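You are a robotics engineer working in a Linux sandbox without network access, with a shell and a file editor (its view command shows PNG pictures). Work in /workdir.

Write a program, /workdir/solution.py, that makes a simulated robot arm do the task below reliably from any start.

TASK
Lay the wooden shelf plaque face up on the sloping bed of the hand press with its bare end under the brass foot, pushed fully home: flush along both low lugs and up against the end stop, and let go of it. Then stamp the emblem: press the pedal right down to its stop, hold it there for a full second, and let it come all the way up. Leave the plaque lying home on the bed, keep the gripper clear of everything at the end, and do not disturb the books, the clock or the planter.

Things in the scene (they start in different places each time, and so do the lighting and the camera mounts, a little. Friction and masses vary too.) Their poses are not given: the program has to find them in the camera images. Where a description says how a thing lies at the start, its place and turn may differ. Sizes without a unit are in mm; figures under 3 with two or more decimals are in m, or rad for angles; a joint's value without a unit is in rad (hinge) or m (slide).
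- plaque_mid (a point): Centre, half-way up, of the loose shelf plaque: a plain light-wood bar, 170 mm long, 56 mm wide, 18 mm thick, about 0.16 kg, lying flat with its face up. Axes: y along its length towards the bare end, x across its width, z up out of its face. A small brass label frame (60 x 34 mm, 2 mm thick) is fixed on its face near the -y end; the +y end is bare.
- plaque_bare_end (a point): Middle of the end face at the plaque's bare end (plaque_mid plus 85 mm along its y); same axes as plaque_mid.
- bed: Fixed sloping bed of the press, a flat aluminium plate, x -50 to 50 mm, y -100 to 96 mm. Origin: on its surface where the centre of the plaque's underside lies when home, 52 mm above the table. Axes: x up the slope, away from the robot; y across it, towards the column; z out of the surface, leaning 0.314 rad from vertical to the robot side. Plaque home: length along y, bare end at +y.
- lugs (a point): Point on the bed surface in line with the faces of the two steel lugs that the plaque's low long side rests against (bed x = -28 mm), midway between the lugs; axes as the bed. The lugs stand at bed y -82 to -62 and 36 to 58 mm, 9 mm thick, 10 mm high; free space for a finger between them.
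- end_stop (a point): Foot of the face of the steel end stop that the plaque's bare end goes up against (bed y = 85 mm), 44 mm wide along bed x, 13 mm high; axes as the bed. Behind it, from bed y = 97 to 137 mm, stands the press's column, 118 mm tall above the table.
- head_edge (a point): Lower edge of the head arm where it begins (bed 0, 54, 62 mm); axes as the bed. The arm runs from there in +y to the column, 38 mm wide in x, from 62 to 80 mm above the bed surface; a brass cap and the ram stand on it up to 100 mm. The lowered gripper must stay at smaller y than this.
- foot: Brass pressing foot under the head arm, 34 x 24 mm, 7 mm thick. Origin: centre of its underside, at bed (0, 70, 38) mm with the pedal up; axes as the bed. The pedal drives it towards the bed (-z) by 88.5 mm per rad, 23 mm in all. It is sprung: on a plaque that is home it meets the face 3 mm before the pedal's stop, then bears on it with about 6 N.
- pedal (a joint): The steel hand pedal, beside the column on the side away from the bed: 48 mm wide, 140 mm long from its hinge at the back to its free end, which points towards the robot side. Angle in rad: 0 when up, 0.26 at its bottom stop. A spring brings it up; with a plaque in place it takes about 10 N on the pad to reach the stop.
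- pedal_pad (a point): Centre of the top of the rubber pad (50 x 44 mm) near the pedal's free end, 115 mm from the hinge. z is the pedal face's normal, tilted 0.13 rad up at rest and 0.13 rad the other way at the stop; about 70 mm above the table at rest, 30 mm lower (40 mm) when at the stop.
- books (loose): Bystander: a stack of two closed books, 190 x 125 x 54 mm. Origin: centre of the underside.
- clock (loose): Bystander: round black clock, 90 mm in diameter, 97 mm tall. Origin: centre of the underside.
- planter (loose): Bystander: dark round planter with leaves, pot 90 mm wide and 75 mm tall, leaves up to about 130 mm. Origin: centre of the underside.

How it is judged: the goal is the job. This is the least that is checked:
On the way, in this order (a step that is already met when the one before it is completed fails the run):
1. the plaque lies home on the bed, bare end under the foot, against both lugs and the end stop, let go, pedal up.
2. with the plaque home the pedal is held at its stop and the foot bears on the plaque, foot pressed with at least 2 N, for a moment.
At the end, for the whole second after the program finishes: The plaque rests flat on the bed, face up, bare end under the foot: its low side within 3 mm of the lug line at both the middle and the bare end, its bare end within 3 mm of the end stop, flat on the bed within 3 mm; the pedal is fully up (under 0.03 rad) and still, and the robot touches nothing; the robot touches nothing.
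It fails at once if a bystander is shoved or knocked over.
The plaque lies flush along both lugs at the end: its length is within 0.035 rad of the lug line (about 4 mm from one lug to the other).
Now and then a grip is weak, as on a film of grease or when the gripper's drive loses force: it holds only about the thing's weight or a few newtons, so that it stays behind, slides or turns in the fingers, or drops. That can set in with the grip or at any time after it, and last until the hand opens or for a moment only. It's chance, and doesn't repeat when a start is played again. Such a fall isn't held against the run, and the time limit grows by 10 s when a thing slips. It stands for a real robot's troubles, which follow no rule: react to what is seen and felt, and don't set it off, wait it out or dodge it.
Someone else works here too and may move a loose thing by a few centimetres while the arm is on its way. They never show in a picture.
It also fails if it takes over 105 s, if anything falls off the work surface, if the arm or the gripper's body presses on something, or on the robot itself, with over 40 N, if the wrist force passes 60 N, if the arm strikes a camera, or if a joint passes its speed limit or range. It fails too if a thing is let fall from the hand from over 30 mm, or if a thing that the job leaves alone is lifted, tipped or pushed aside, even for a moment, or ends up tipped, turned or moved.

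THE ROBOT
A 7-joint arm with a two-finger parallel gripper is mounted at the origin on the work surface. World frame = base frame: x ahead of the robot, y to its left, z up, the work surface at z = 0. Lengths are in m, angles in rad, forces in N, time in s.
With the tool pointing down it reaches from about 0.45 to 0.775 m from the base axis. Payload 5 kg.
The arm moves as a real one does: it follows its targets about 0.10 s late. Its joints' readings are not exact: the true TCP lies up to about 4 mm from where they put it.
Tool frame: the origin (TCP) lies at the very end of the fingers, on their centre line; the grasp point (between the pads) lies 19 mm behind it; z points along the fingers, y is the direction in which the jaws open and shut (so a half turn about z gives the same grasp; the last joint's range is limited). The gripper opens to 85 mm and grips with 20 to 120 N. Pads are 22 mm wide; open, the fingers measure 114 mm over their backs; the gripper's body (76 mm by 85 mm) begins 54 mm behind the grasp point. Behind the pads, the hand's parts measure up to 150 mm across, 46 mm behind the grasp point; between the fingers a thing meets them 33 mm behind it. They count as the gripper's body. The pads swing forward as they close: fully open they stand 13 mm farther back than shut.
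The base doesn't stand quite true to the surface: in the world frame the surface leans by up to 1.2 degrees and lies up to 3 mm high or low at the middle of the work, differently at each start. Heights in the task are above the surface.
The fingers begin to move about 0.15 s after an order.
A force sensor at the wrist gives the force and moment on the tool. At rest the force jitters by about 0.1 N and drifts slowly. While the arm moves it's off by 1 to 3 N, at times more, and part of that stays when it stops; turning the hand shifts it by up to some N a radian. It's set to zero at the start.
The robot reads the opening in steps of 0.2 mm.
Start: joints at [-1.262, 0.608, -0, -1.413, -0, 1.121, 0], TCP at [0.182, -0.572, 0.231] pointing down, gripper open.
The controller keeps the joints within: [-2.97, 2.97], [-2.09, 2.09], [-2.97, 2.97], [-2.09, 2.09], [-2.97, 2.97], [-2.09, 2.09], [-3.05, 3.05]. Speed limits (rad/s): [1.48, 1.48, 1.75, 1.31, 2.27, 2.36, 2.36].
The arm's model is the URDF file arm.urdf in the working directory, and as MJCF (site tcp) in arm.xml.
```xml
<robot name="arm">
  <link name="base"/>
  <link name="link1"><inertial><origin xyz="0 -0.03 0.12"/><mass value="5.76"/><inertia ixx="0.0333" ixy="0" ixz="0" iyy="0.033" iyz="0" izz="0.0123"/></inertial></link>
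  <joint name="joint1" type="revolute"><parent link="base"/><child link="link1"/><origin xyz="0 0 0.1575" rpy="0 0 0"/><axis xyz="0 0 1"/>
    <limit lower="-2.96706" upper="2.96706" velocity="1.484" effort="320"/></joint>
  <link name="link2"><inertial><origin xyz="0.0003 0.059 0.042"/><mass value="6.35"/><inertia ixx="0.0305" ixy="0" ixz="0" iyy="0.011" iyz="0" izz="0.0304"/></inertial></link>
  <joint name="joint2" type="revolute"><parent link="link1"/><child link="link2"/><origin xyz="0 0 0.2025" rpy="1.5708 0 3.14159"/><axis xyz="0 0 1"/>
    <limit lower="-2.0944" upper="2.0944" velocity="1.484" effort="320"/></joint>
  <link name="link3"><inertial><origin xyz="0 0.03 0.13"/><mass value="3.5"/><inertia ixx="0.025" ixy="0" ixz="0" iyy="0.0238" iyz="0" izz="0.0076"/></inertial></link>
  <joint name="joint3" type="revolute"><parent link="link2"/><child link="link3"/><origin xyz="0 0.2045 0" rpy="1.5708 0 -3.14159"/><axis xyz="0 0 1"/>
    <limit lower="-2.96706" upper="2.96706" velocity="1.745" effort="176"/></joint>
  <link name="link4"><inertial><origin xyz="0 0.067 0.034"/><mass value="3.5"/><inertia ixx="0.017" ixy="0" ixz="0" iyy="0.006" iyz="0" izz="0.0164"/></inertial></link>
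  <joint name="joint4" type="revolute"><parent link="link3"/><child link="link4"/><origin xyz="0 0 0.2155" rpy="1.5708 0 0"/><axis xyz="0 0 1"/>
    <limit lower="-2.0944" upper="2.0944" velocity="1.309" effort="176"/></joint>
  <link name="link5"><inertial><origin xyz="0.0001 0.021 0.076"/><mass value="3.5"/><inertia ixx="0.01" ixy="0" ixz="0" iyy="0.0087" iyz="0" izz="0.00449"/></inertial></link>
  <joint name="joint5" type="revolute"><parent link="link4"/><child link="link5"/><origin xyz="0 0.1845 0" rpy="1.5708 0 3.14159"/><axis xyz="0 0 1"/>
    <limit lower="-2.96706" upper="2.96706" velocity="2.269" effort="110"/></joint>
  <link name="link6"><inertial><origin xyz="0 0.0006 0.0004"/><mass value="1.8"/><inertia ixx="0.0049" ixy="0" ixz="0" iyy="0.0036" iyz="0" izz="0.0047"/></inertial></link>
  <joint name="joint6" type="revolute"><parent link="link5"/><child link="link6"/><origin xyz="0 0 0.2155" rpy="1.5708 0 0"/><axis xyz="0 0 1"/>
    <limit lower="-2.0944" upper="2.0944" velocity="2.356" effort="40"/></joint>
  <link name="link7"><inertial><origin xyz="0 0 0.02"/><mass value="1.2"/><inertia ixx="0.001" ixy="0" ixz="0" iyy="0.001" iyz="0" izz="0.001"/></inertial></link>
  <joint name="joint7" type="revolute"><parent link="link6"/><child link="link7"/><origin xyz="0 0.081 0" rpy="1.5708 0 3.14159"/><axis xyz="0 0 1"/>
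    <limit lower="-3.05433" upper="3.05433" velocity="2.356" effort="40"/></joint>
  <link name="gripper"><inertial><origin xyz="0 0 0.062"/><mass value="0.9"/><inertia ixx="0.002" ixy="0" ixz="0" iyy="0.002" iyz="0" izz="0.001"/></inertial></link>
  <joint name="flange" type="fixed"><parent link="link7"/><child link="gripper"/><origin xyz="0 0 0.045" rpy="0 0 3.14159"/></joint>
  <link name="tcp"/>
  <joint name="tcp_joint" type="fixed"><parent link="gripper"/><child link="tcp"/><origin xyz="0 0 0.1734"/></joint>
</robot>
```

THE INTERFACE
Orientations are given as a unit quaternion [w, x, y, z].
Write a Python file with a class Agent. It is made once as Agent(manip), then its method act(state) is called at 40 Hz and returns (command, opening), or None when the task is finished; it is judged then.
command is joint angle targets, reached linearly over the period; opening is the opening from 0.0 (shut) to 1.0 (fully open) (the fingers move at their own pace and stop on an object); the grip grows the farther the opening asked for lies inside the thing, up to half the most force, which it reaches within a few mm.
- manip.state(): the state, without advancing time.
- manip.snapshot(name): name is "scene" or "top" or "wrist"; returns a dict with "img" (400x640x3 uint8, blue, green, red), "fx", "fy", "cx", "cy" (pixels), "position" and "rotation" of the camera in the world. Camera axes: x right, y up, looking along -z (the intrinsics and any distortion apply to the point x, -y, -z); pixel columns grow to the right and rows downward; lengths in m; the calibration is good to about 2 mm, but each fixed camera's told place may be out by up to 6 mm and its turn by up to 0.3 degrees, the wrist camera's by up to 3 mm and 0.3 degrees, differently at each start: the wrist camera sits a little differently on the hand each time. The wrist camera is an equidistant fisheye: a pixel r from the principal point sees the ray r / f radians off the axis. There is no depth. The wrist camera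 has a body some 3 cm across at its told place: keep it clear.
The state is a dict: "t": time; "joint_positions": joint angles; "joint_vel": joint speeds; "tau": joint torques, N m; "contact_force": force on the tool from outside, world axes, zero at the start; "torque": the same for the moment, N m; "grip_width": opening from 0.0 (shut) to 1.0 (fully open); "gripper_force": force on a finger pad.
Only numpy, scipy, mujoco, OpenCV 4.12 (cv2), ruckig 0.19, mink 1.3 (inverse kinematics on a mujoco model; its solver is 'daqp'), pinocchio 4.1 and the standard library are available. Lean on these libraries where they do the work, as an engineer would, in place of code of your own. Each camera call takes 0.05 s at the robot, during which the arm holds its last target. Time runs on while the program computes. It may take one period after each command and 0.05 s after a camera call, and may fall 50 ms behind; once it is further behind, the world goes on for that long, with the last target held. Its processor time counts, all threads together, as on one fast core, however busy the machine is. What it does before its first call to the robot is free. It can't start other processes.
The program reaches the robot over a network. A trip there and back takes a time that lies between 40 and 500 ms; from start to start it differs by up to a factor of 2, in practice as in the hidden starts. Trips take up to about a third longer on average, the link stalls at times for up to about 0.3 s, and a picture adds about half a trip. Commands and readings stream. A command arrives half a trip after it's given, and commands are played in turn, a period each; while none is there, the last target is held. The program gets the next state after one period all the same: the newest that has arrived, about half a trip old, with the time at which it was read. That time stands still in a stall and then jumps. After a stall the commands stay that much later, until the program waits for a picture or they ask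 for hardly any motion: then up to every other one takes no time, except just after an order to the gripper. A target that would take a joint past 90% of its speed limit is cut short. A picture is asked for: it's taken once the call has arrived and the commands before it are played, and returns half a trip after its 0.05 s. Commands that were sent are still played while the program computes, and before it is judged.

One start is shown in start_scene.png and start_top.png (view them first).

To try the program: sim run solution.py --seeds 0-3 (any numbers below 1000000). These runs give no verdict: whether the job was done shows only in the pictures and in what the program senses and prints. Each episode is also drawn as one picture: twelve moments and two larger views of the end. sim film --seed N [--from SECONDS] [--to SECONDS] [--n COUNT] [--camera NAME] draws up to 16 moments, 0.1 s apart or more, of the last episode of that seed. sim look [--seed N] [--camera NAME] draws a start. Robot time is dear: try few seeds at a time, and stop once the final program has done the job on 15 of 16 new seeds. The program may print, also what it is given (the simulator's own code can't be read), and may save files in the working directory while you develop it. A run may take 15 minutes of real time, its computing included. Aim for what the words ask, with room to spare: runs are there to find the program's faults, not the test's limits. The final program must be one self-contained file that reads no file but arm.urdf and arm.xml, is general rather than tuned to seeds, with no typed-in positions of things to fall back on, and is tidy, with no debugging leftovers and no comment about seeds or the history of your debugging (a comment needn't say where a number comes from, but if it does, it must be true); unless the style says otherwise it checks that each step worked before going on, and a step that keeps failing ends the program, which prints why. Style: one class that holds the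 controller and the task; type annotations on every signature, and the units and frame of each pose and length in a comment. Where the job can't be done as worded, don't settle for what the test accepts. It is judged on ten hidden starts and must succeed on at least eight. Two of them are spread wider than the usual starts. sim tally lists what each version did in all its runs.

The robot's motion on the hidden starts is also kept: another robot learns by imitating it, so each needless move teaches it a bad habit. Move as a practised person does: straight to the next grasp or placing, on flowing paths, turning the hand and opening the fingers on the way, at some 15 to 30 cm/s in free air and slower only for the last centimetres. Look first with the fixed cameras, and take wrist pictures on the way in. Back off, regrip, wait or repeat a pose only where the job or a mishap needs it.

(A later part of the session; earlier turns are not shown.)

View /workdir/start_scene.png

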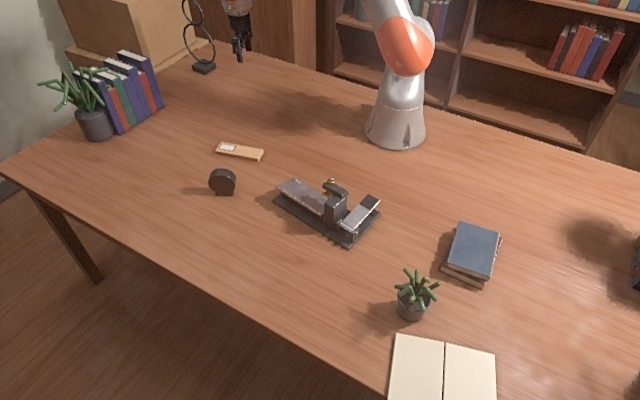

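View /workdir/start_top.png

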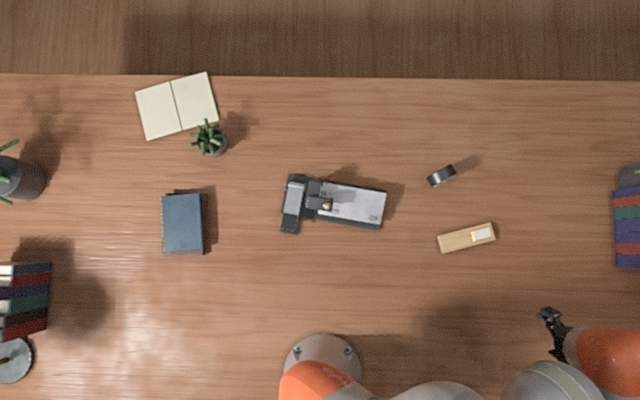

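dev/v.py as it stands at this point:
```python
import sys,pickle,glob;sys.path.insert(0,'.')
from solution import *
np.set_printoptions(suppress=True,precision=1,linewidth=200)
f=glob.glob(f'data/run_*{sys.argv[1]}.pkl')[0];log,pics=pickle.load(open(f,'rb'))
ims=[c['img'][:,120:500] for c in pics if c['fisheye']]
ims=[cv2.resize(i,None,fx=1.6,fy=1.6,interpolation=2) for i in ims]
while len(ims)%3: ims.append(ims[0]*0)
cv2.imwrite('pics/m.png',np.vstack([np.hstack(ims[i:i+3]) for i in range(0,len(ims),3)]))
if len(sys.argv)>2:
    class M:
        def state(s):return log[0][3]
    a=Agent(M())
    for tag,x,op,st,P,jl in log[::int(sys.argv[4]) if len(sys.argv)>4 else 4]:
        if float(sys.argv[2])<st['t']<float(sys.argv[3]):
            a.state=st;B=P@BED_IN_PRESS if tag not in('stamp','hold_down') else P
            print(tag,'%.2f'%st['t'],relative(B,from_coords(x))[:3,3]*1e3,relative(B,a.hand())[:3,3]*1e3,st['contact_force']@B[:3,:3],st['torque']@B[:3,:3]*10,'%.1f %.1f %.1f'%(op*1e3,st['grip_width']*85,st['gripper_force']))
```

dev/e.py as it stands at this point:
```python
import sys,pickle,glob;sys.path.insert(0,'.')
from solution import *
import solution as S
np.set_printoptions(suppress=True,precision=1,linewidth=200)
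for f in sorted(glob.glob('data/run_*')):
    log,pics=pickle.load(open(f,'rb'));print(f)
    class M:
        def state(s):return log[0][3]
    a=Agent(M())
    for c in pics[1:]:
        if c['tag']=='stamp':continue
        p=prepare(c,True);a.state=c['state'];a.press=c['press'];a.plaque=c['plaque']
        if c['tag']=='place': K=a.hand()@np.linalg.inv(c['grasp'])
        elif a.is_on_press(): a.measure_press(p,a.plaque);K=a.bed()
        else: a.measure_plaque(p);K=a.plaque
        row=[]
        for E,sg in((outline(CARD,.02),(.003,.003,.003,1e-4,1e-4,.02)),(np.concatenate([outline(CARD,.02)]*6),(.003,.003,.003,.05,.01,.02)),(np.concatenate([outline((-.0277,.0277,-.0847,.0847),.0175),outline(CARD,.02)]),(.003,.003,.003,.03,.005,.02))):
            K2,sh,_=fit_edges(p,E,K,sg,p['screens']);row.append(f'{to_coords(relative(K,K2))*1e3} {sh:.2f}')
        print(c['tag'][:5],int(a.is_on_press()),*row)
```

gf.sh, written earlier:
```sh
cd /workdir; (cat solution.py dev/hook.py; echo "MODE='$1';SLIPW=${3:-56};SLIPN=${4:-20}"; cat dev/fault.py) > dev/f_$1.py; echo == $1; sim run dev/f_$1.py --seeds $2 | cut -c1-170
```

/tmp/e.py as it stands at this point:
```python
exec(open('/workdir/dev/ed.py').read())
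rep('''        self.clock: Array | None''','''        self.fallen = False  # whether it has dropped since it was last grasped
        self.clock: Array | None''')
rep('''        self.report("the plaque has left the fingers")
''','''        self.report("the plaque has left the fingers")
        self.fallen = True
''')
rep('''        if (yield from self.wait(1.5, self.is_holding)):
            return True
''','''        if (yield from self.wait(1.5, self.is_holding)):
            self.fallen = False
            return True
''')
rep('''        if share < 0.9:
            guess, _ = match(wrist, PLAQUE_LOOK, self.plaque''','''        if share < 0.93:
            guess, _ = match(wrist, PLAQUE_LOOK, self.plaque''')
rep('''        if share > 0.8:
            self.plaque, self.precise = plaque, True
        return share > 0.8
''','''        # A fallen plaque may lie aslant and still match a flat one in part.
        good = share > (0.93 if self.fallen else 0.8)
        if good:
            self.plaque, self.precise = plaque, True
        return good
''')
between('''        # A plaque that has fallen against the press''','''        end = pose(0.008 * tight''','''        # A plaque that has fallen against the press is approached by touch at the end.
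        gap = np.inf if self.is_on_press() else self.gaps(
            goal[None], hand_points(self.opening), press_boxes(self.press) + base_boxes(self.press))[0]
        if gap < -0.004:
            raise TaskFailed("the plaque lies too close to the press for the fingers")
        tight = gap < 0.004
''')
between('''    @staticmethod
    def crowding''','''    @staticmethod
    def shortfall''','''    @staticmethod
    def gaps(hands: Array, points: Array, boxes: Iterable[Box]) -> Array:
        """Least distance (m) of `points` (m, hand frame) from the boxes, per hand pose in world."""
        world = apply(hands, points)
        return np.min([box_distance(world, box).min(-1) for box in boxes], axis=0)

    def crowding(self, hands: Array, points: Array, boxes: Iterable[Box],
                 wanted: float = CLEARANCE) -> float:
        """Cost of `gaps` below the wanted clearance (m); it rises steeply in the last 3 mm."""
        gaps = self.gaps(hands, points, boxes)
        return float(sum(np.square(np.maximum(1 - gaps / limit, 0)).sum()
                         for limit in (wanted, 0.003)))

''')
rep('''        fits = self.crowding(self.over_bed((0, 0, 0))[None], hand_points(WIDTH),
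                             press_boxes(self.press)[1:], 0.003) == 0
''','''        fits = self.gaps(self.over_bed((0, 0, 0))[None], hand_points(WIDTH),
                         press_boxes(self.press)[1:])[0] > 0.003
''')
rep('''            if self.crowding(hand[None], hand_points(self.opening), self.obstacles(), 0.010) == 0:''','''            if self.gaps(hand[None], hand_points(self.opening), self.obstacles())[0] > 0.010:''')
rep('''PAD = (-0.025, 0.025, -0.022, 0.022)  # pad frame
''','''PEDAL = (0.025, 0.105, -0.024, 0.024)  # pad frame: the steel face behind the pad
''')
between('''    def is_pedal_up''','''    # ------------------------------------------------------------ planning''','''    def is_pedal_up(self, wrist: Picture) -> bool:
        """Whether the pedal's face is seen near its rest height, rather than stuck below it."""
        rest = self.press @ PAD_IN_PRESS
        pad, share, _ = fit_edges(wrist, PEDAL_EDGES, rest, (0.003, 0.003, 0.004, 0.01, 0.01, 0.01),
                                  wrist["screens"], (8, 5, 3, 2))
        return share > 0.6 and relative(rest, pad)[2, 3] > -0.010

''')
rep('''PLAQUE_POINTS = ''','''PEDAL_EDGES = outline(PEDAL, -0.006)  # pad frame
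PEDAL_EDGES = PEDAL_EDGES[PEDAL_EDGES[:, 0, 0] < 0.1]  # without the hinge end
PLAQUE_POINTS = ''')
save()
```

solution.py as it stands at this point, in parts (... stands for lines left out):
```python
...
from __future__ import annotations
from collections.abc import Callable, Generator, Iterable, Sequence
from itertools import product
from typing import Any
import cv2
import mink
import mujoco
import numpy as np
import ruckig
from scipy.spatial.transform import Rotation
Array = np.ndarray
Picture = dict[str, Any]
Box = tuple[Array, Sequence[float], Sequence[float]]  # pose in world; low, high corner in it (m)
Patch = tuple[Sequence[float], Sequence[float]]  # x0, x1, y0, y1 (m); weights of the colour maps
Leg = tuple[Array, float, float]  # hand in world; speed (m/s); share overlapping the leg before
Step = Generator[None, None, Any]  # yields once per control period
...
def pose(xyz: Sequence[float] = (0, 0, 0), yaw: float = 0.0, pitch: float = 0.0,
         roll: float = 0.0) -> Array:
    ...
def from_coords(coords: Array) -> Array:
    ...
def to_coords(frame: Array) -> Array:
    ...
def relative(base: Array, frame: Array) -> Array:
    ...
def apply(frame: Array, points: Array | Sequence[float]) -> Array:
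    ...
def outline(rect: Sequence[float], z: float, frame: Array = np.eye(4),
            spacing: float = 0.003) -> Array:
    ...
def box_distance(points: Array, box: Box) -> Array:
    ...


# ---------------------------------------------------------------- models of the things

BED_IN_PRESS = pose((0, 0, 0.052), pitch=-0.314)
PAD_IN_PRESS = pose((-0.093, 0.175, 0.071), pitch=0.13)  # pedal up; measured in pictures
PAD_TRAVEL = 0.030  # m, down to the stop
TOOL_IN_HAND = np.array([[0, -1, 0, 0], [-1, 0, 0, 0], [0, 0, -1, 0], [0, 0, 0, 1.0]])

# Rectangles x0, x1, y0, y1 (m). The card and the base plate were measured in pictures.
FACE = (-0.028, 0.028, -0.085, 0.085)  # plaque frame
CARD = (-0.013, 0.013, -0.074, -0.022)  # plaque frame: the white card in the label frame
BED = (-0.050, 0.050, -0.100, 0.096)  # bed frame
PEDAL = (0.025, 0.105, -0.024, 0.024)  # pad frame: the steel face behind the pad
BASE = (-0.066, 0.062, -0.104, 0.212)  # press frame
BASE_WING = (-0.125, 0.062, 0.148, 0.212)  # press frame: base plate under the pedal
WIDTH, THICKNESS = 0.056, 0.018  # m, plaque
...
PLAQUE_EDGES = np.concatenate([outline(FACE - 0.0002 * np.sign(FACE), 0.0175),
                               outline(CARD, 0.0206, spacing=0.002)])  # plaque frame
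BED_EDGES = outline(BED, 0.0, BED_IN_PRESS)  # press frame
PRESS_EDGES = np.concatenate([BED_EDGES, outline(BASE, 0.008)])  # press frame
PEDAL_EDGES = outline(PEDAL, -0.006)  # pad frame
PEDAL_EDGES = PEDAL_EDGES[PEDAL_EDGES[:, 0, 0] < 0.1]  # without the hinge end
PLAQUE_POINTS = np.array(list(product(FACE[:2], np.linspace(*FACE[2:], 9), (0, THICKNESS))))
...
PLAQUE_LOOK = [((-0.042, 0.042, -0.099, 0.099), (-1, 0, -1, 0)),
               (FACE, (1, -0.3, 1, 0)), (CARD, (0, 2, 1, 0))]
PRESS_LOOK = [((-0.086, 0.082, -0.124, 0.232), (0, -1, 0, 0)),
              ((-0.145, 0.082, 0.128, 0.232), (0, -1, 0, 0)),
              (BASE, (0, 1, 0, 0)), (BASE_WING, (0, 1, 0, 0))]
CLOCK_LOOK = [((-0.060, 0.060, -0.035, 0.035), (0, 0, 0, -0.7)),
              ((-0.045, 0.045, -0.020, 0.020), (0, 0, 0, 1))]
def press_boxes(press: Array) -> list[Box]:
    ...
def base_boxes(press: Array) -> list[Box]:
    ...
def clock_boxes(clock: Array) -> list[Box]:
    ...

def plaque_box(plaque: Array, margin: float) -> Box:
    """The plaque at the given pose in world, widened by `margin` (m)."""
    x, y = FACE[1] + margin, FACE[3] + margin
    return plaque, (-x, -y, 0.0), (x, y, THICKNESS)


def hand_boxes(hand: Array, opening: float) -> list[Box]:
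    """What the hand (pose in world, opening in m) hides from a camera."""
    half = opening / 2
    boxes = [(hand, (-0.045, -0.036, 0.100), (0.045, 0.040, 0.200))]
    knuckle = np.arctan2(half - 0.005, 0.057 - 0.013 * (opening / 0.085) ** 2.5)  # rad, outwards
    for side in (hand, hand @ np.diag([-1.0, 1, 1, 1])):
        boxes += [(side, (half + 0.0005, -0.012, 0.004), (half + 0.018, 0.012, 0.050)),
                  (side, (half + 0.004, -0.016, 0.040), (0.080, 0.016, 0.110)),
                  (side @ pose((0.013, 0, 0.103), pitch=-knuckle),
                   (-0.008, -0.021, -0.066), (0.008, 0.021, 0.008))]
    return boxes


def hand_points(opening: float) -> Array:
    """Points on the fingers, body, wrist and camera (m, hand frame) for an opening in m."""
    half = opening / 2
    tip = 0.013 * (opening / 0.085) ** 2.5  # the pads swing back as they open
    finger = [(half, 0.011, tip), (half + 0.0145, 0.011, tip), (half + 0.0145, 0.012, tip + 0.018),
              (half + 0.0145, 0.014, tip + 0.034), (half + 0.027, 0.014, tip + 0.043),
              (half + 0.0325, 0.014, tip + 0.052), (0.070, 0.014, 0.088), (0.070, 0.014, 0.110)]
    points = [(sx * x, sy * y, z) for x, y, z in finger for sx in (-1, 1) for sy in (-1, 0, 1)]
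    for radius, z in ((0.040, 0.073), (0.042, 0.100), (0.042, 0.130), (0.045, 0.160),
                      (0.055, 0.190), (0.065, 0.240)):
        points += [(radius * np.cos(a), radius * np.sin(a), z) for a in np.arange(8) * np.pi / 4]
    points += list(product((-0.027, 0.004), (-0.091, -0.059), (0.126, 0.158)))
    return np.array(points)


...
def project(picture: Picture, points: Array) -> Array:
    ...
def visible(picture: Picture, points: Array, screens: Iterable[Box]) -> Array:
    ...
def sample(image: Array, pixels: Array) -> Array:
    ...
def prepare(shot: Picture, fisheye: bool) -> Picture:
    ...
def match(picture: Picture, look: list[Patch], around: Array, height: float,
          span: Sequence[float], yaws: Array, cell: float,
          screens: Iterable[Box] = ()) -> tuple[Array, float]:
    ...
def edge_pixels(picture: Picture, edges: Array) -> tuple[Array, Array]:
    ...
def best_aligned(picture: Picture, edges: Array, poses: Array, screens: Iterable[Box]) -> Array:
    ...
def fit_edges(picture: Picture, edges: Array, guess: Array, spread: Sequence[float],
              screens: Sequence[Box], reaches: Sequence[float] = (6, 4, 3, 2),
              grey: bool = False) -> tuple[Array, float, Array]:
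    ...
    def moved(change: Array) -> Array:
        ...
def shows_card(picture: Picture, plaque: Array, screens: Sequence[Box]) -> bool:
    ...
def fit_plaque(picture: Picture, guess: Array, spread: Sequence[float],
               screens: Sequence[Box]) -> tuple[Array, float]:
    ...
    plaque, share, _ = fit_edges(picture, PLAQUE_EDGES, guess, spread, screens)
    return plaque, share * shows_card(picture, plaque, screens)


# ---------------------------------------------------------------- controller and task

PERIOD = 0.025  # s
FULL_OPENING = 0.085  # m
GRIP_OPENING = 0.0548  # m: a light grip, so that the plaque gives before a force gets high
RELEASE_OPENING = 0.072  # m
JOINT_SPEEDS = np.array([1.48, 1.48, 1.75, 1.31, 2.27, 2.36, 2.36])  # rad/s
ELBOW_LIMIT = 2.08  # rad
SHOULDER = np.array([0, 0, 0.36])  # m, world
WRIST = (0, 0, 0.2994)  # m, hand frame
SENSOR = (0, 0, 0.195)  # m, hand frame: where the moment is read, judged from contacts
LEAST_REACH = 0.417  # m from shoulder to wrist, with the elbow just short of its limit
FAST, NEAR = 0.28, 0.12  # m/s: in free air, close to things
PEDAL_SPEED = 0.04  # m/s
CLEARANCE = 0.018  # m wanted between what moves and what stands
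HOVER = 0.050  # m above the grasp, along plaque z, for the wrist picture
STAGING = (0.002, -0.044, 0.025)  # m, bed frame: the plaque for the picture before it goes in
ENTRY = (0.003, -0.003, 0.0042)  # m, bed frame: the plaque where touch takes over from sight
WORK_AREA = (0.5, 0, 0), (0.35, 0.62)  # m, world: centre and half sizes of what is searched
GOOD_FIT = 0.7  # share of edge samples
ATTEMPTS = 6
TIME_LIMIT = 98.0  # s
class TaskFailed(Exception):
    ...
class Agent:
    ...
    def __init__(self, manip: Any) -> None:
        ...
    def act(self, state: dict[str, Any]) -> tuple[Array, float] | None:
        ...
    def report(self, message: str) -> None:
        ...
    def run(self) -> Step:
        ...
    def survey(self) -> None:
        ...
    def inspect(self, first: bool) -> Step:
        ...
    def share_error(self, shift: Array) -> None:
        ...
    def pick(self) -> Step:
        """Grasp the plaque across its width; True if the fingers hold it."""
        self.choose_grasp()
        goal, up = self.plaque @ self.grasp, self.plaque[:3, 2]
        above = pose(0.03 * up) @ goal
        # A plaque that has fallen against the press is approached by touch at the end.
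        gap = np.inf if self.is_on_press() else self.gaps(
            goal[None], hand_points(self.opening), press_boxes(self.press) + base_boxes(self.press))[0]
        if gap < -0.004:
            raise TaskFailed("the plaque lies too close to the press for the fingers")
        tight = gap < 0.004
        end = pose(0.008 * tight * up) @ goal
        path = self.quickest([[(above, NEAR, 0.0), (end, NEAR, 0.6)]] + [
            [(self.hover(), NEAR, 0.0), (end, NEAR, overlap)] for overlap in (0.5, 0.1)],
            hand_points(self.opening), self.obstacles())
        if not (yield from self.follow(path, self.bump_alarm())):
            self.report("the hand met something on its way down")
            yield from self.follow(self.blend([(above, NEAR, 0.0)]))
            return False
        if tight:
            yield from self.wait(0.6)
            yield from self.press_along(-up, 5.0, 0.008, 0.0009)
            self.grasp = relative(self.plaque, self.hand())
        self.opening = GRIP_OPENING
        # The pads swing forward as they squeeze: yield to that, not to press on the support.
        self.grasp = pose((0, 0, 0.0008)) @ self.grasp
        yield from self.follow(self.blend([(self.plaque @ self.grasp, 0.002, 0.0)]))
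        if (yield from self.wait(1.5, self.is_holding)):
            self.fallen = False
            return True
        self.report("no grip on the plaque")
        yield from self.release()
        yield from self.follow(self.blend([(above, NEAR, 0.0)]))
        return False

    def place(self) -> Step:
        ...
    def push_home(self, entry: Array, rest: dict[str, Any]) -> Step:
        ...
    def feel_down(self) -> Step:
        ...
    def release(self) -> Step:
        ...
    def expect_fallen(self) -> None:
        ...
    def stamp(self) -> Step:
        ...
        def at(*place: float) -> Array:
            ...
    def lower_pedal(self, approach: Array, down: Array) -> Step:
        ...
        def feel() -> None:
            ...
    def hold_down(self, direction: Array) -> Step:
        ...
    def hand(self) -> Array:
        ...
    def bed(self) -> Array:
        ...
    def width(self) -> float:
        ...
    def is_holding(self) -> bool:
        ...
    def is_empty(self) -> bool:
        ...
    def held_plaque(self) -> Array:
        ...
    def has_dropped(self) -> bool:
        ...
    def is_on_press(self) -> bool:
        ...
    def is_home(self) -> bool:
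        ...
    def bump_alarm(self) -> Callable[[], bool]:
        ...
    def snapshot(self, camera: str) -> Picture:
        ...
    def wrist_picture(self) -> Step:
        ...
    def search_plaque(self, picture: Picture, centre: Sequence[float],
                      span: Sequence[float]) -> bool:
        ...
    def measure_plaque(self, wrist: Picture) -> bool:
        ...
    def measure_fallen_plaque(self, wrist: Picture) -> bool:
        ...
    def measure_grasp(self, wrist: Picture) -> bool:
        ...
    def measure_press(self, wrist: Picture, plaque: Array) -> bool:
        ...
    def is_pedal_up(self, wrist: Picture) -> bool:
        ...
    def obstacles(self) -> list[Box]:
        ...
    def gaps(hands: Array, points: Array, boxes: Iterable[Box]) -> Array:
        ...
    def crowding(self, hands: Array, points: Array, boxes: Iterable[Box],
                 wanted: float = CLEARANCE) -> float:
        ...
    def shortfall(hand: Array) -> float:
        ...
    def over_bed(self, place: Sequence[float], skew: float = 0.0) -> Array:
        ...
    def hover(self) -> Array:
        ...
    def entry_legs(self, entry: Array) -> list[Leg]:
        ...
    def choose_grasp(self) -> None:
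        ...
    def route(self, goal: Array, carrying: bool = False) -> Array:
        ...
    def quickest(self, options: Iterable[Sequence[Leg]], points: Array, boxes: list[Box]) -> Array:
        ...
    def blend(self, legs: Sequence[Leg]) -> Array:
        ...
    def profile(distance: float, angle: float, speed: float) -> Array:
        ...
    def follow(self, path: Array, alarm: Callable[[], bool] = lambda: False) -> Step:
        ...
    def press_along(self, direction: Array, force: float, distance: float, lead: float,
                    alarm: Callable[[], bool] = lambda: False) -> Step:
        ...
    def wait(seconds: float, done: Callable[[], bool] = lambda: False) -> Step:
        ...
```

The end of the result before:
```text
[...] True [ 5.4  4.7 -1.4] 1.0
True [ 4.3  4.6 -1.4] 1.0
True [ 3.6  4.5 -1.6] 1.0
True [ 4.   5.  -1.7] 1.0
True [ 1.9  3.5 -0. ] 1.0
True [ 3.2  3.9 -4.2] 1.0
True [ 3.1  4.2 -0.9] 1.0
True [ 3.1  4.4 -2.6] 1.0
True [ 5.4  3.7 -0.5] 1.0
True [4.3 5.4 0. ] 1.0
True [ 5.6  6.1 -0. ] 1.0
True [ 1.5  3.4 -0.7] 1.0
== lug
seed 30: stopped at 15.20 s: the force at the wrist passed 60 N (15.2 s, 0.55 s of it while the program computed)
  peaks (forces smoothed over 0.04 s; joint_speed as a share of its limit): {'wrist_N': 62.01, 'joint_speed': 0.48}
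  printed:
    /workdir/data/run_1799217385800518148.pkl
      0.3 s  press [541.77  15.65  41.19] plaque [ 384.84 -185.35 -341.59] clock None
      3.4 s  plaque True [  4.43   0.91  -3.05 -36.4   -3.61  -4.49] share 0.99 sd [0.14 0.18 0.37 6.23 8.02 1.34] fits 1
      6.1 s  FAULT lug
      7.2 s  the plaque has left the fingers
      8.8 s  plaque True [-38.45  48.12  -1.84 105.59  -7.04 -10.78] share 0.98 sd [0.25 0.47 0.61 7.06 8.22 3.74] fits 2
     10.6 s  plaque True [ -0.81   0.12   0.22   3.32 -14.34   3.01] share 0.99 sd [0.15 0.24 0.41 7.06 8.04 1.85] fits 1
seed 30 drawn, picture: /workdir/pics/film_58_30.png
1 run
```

```bash
cd /workdir && python dev/v.py 385800518148 10.5 15.3 6 | cut -c1-200; sim film --seed 30 --from 11 --to 15.2 --n 12
```

```text
picture: /workdir/pics/part_3_30.png
```

View /workdir/pics/part_3_30.png

```bash
cd /workdir && cat dev/v.py; python - <<'EOF'
import pickle,sys;sys.path.insert(0,'.')
from solution import *
np.set_printoptions(suppress=True,precision=1,linewidth=200)
log,pics=pickle.load(open('data/run_1799217385800518148.pkl','rb'))
print(log[-1][3]['t'],len(pics))
for p in pics: print(p['state']['t'],to_coords(relative(p['press'],p['plaque']))*1e3,to_coords(p['grasp'])*1e3)
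cv2.imwrite('pics/m.png',np.vstack([p['img'] for p in pics[-2:]]))
EOF
```

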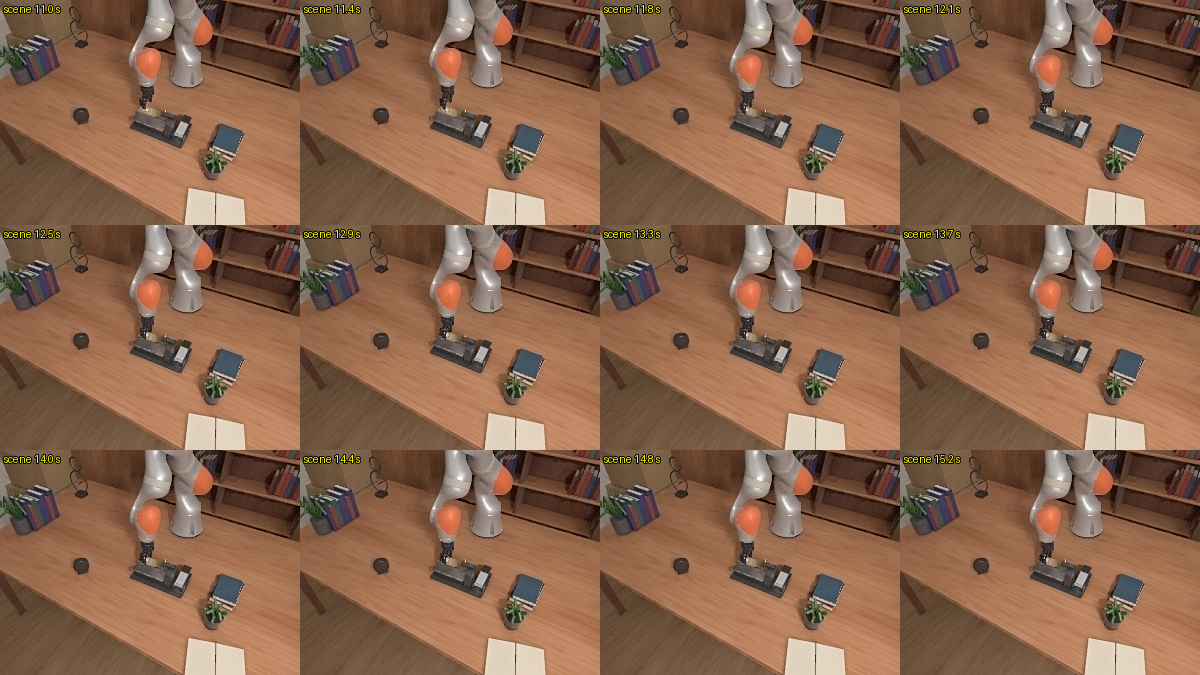

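```text
import sys,pickle,glob;sys.path.insert(0,'.')
from solution import *
np.set_printoptions(suppress=True,precision=1,linewidth=200)
f=glob.glob(f'data/run_*{sys.argv[1]}.pkl')[0];log,pics=pickle.load(open(f,'rb'))
ims=[c['img'][:,120:500] for c in pics if c['fisheye']]
ims=[cv2.resize(i,None,fx=1.6,fy=1.6,interpolation=2) for i in ims]
while len(ims)%3: ims.append(ims[0]*0)
cv2.imwrite('pics/m.png',np.vstack([np.hstack(ims[i:i+3]) for i in range(0,len(ims),3)]))
if len(sys.argv)>2:
    class M:
        def state(s):return log[0][3]
    a=Agent(M())
    for tag,x,op,st,P,jl in log[::int(sys.argv[4]) if len(sys.argv)>4 else 4]:
        if float(sys.argv[2])<st['t']<float(sys.argv[3]):
            a.state=st;B=P@BED_IN_PRESS if tag not in('stamp','hold_down') else P
            print(tag,'%.2f'%st['t'],relative(B,from_coords(x))[:3,3]*1e3,relative(B,a.hand())[:3,3]*1e3,st['contact_force']@B[:3,:3],st['torque']@B[:3,:3]*10,'%.1f %.1f %.1f'%(op*1e3,st['grip_width']*85,st['gripper_force']))
9.9667 5
0.35 [0. 0. 0. 0. 0. 0.] [0. 0. 0. 0. 0. 0.]
3.3917 [-165.1 -194.4    0.  -382.8   -0.     0. ] [  0. -10.   2.   0.   0.   0.]
7.1917 [ -60.4  -96.3   78.3 -144.9 -154.4   -1.4] [  0.  -10.    2.8   0.    0.    0. ]
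8.7583 [ -60.4  -96.3    0.  -144.9    0.     0. ] [  0. -34.   2.   0.   0.   0.]
10.6167 [-91.5 -43.1  -1.8 -39.3  -7.  -10.8] [  0. -34.   2.   0.   0.   0.]
```

View /workdir/pics/m.png

```bash
cd /workdir && sim film --seed 30 --from 12 --to 15.2 --n 9 --camera wrist
```

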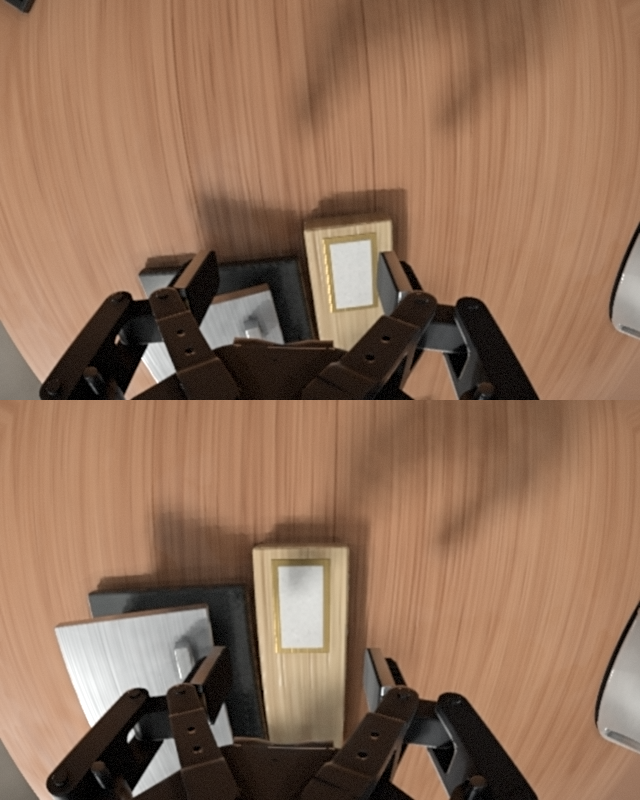

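```text
picture: /workdir/pics/part_4_30.png
```

View /workdir/pics/part_4_30.png

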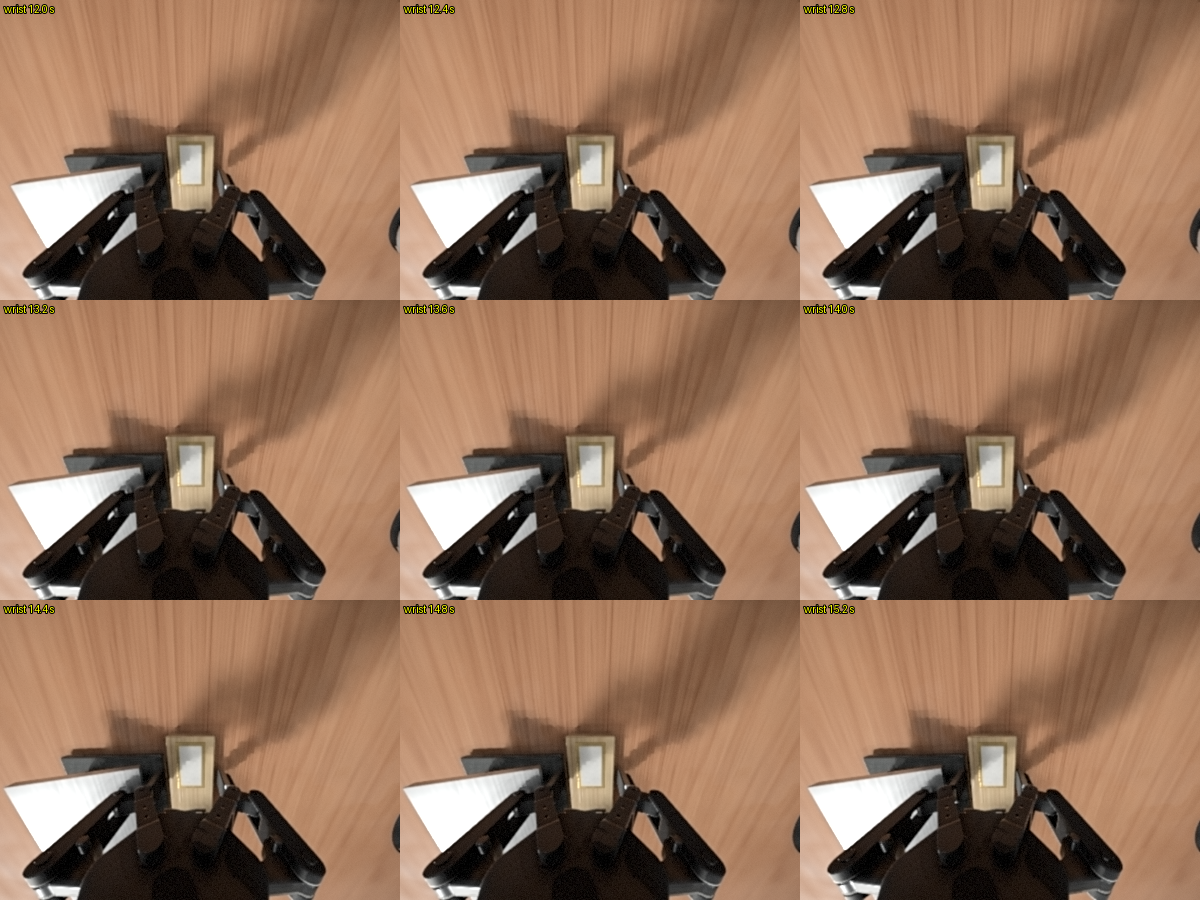

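```bash
cd /workdir && cat > /tmp/e.py <<'EOF'
exec(open('/workdir/dev/ed.py').read())
rep('''def hand_boxes(''','''def pad_setback(opening: float) -> float:
    """How far (m) the pads have swung back from the TCP at an opening in m."""
    return 0.013 * (opening / FULL_OPENING) ** 2.5


def hand_boxes(''')
rep("0.057 - 0.013 * (opening / 0.085) ** 2.5)","0.057 - pad_setback(opening))")
rep('''    half = opening / 2
    tip = 0.013 * (opening / 0.085) ** 2.5  # the pads swing back as they open
''','''    half, tip = opening / 2, pad_setback(opening)
''')
rep('''FULL_OPENING = 0.085  # m
''','')
rep('''TOOL_IN_HAND = np''','''FULL_OPENING = 0.085  # m, gripper
TOOL_IN_HAND = np''')
rep('''            yield from self.press_along(-up, 5.0, 0.008, 0.0009)
            self.grasp = relative(self.plaque, self.hand())
''','''            if (yield from self.press_along(-up, 5.0, 0.008, 0.0009)):
                swing = pad_setback(self.opening) - pad_setback(WIDTH)
                self.grasp = pose((0, 0, swing)) @ relative(self.plaque, self.hand())
                yield from self.follow(self.blend([(self.plaque @ self.grasp, NEAR, 0.0)]))
''')
save()
EOF
python /tmp/e.py; bash dev/gf.sh lug 30
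```

```text
== lug
seed 30: ran (28.79 s, 0.82 s of it while the program computed)
  peaks (forces smoothed over 0.04 s; joint_speed as a share of its limit): {'wrist_N': 33.16, 'joint_speed': 0.48}
  printed:
    /workdir/data/run_1799217450894216874.pkl
      0.3 s  press [541.77  15.65  41.19] plaque [ 384.84 -185.35 -341.59] clock None
      3.7 s  plaque True [  4.44   0.92  -2.9  -35.77  -6.71  -4.67] share 0.99 sd [0.14 0.18 0.36 6.17 8.   1.32] fits 1
      6.4 s  FAULT lug
      7.5 s  the plaque has left the fingers
      9.1 s  plaque True [-50.47  37.25  -2.64 108.9   -2.68  -4.21] share 0.99 sd [0.24 0.44 0.7  7.3  8.14 3.4 ] fits 2
     10.9 s  plaque True [-1.13 -0.44  0.98  3.74 -9.83 -3.15] share 0.99 sd [0.14 0.17 0.38 6.35 8.07 1.38] fits 1
     14.4 s  grasp True [-10.   0.] d [ 0.52  0.1   0.03 -0.48  0.23  1.28] w 55.1 f 20 share 0.89 sd [0.1  0.1  0.17 3.23 2.89 1.67] fits 1
     14.4 s  press True [ 5.92  1.83  0.69 -5.53 -1.04 -0.38] share 1.00 sd [0.48 0.48 0.63 7.02 5.93 4.95] fits 2
     18.3 s  pushed 2.91s F [ 6.3  -9.63  3.72] at [-1.18  0.27  0.48 -2.26 -1.93 -0.86]
     20.2 s  press True [-0.02 -0.02 -0.59 -5.25  1.72 -0.25] share 1.00 sd [0.31 0.19 0.28 3.53 5.85 2.07] fits 1
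     20.2 s  HOME True [-0.01  0.54 -1.31  0.97 -5.3   2.19] share 1.00 sd [0.11 0.15 0.29 4.18 5.62 1.37] fits 2
     24.0 s  stop at [-94.73 177.92  37.23  -0.09   0.08  -0.13]
     27.3 s  pad True [ 2.85  4.74 -4.17  3.52 -1.02 -4.01] share 1.00 sd [0.46 0.51 1.29 9.68 9.21 5.41] fits 1
     27.3 s  stamped; the pedal is up and the hand is clear
seed 30 drawn, picture: /workdir/pics/film_59_30.png
1 run
```

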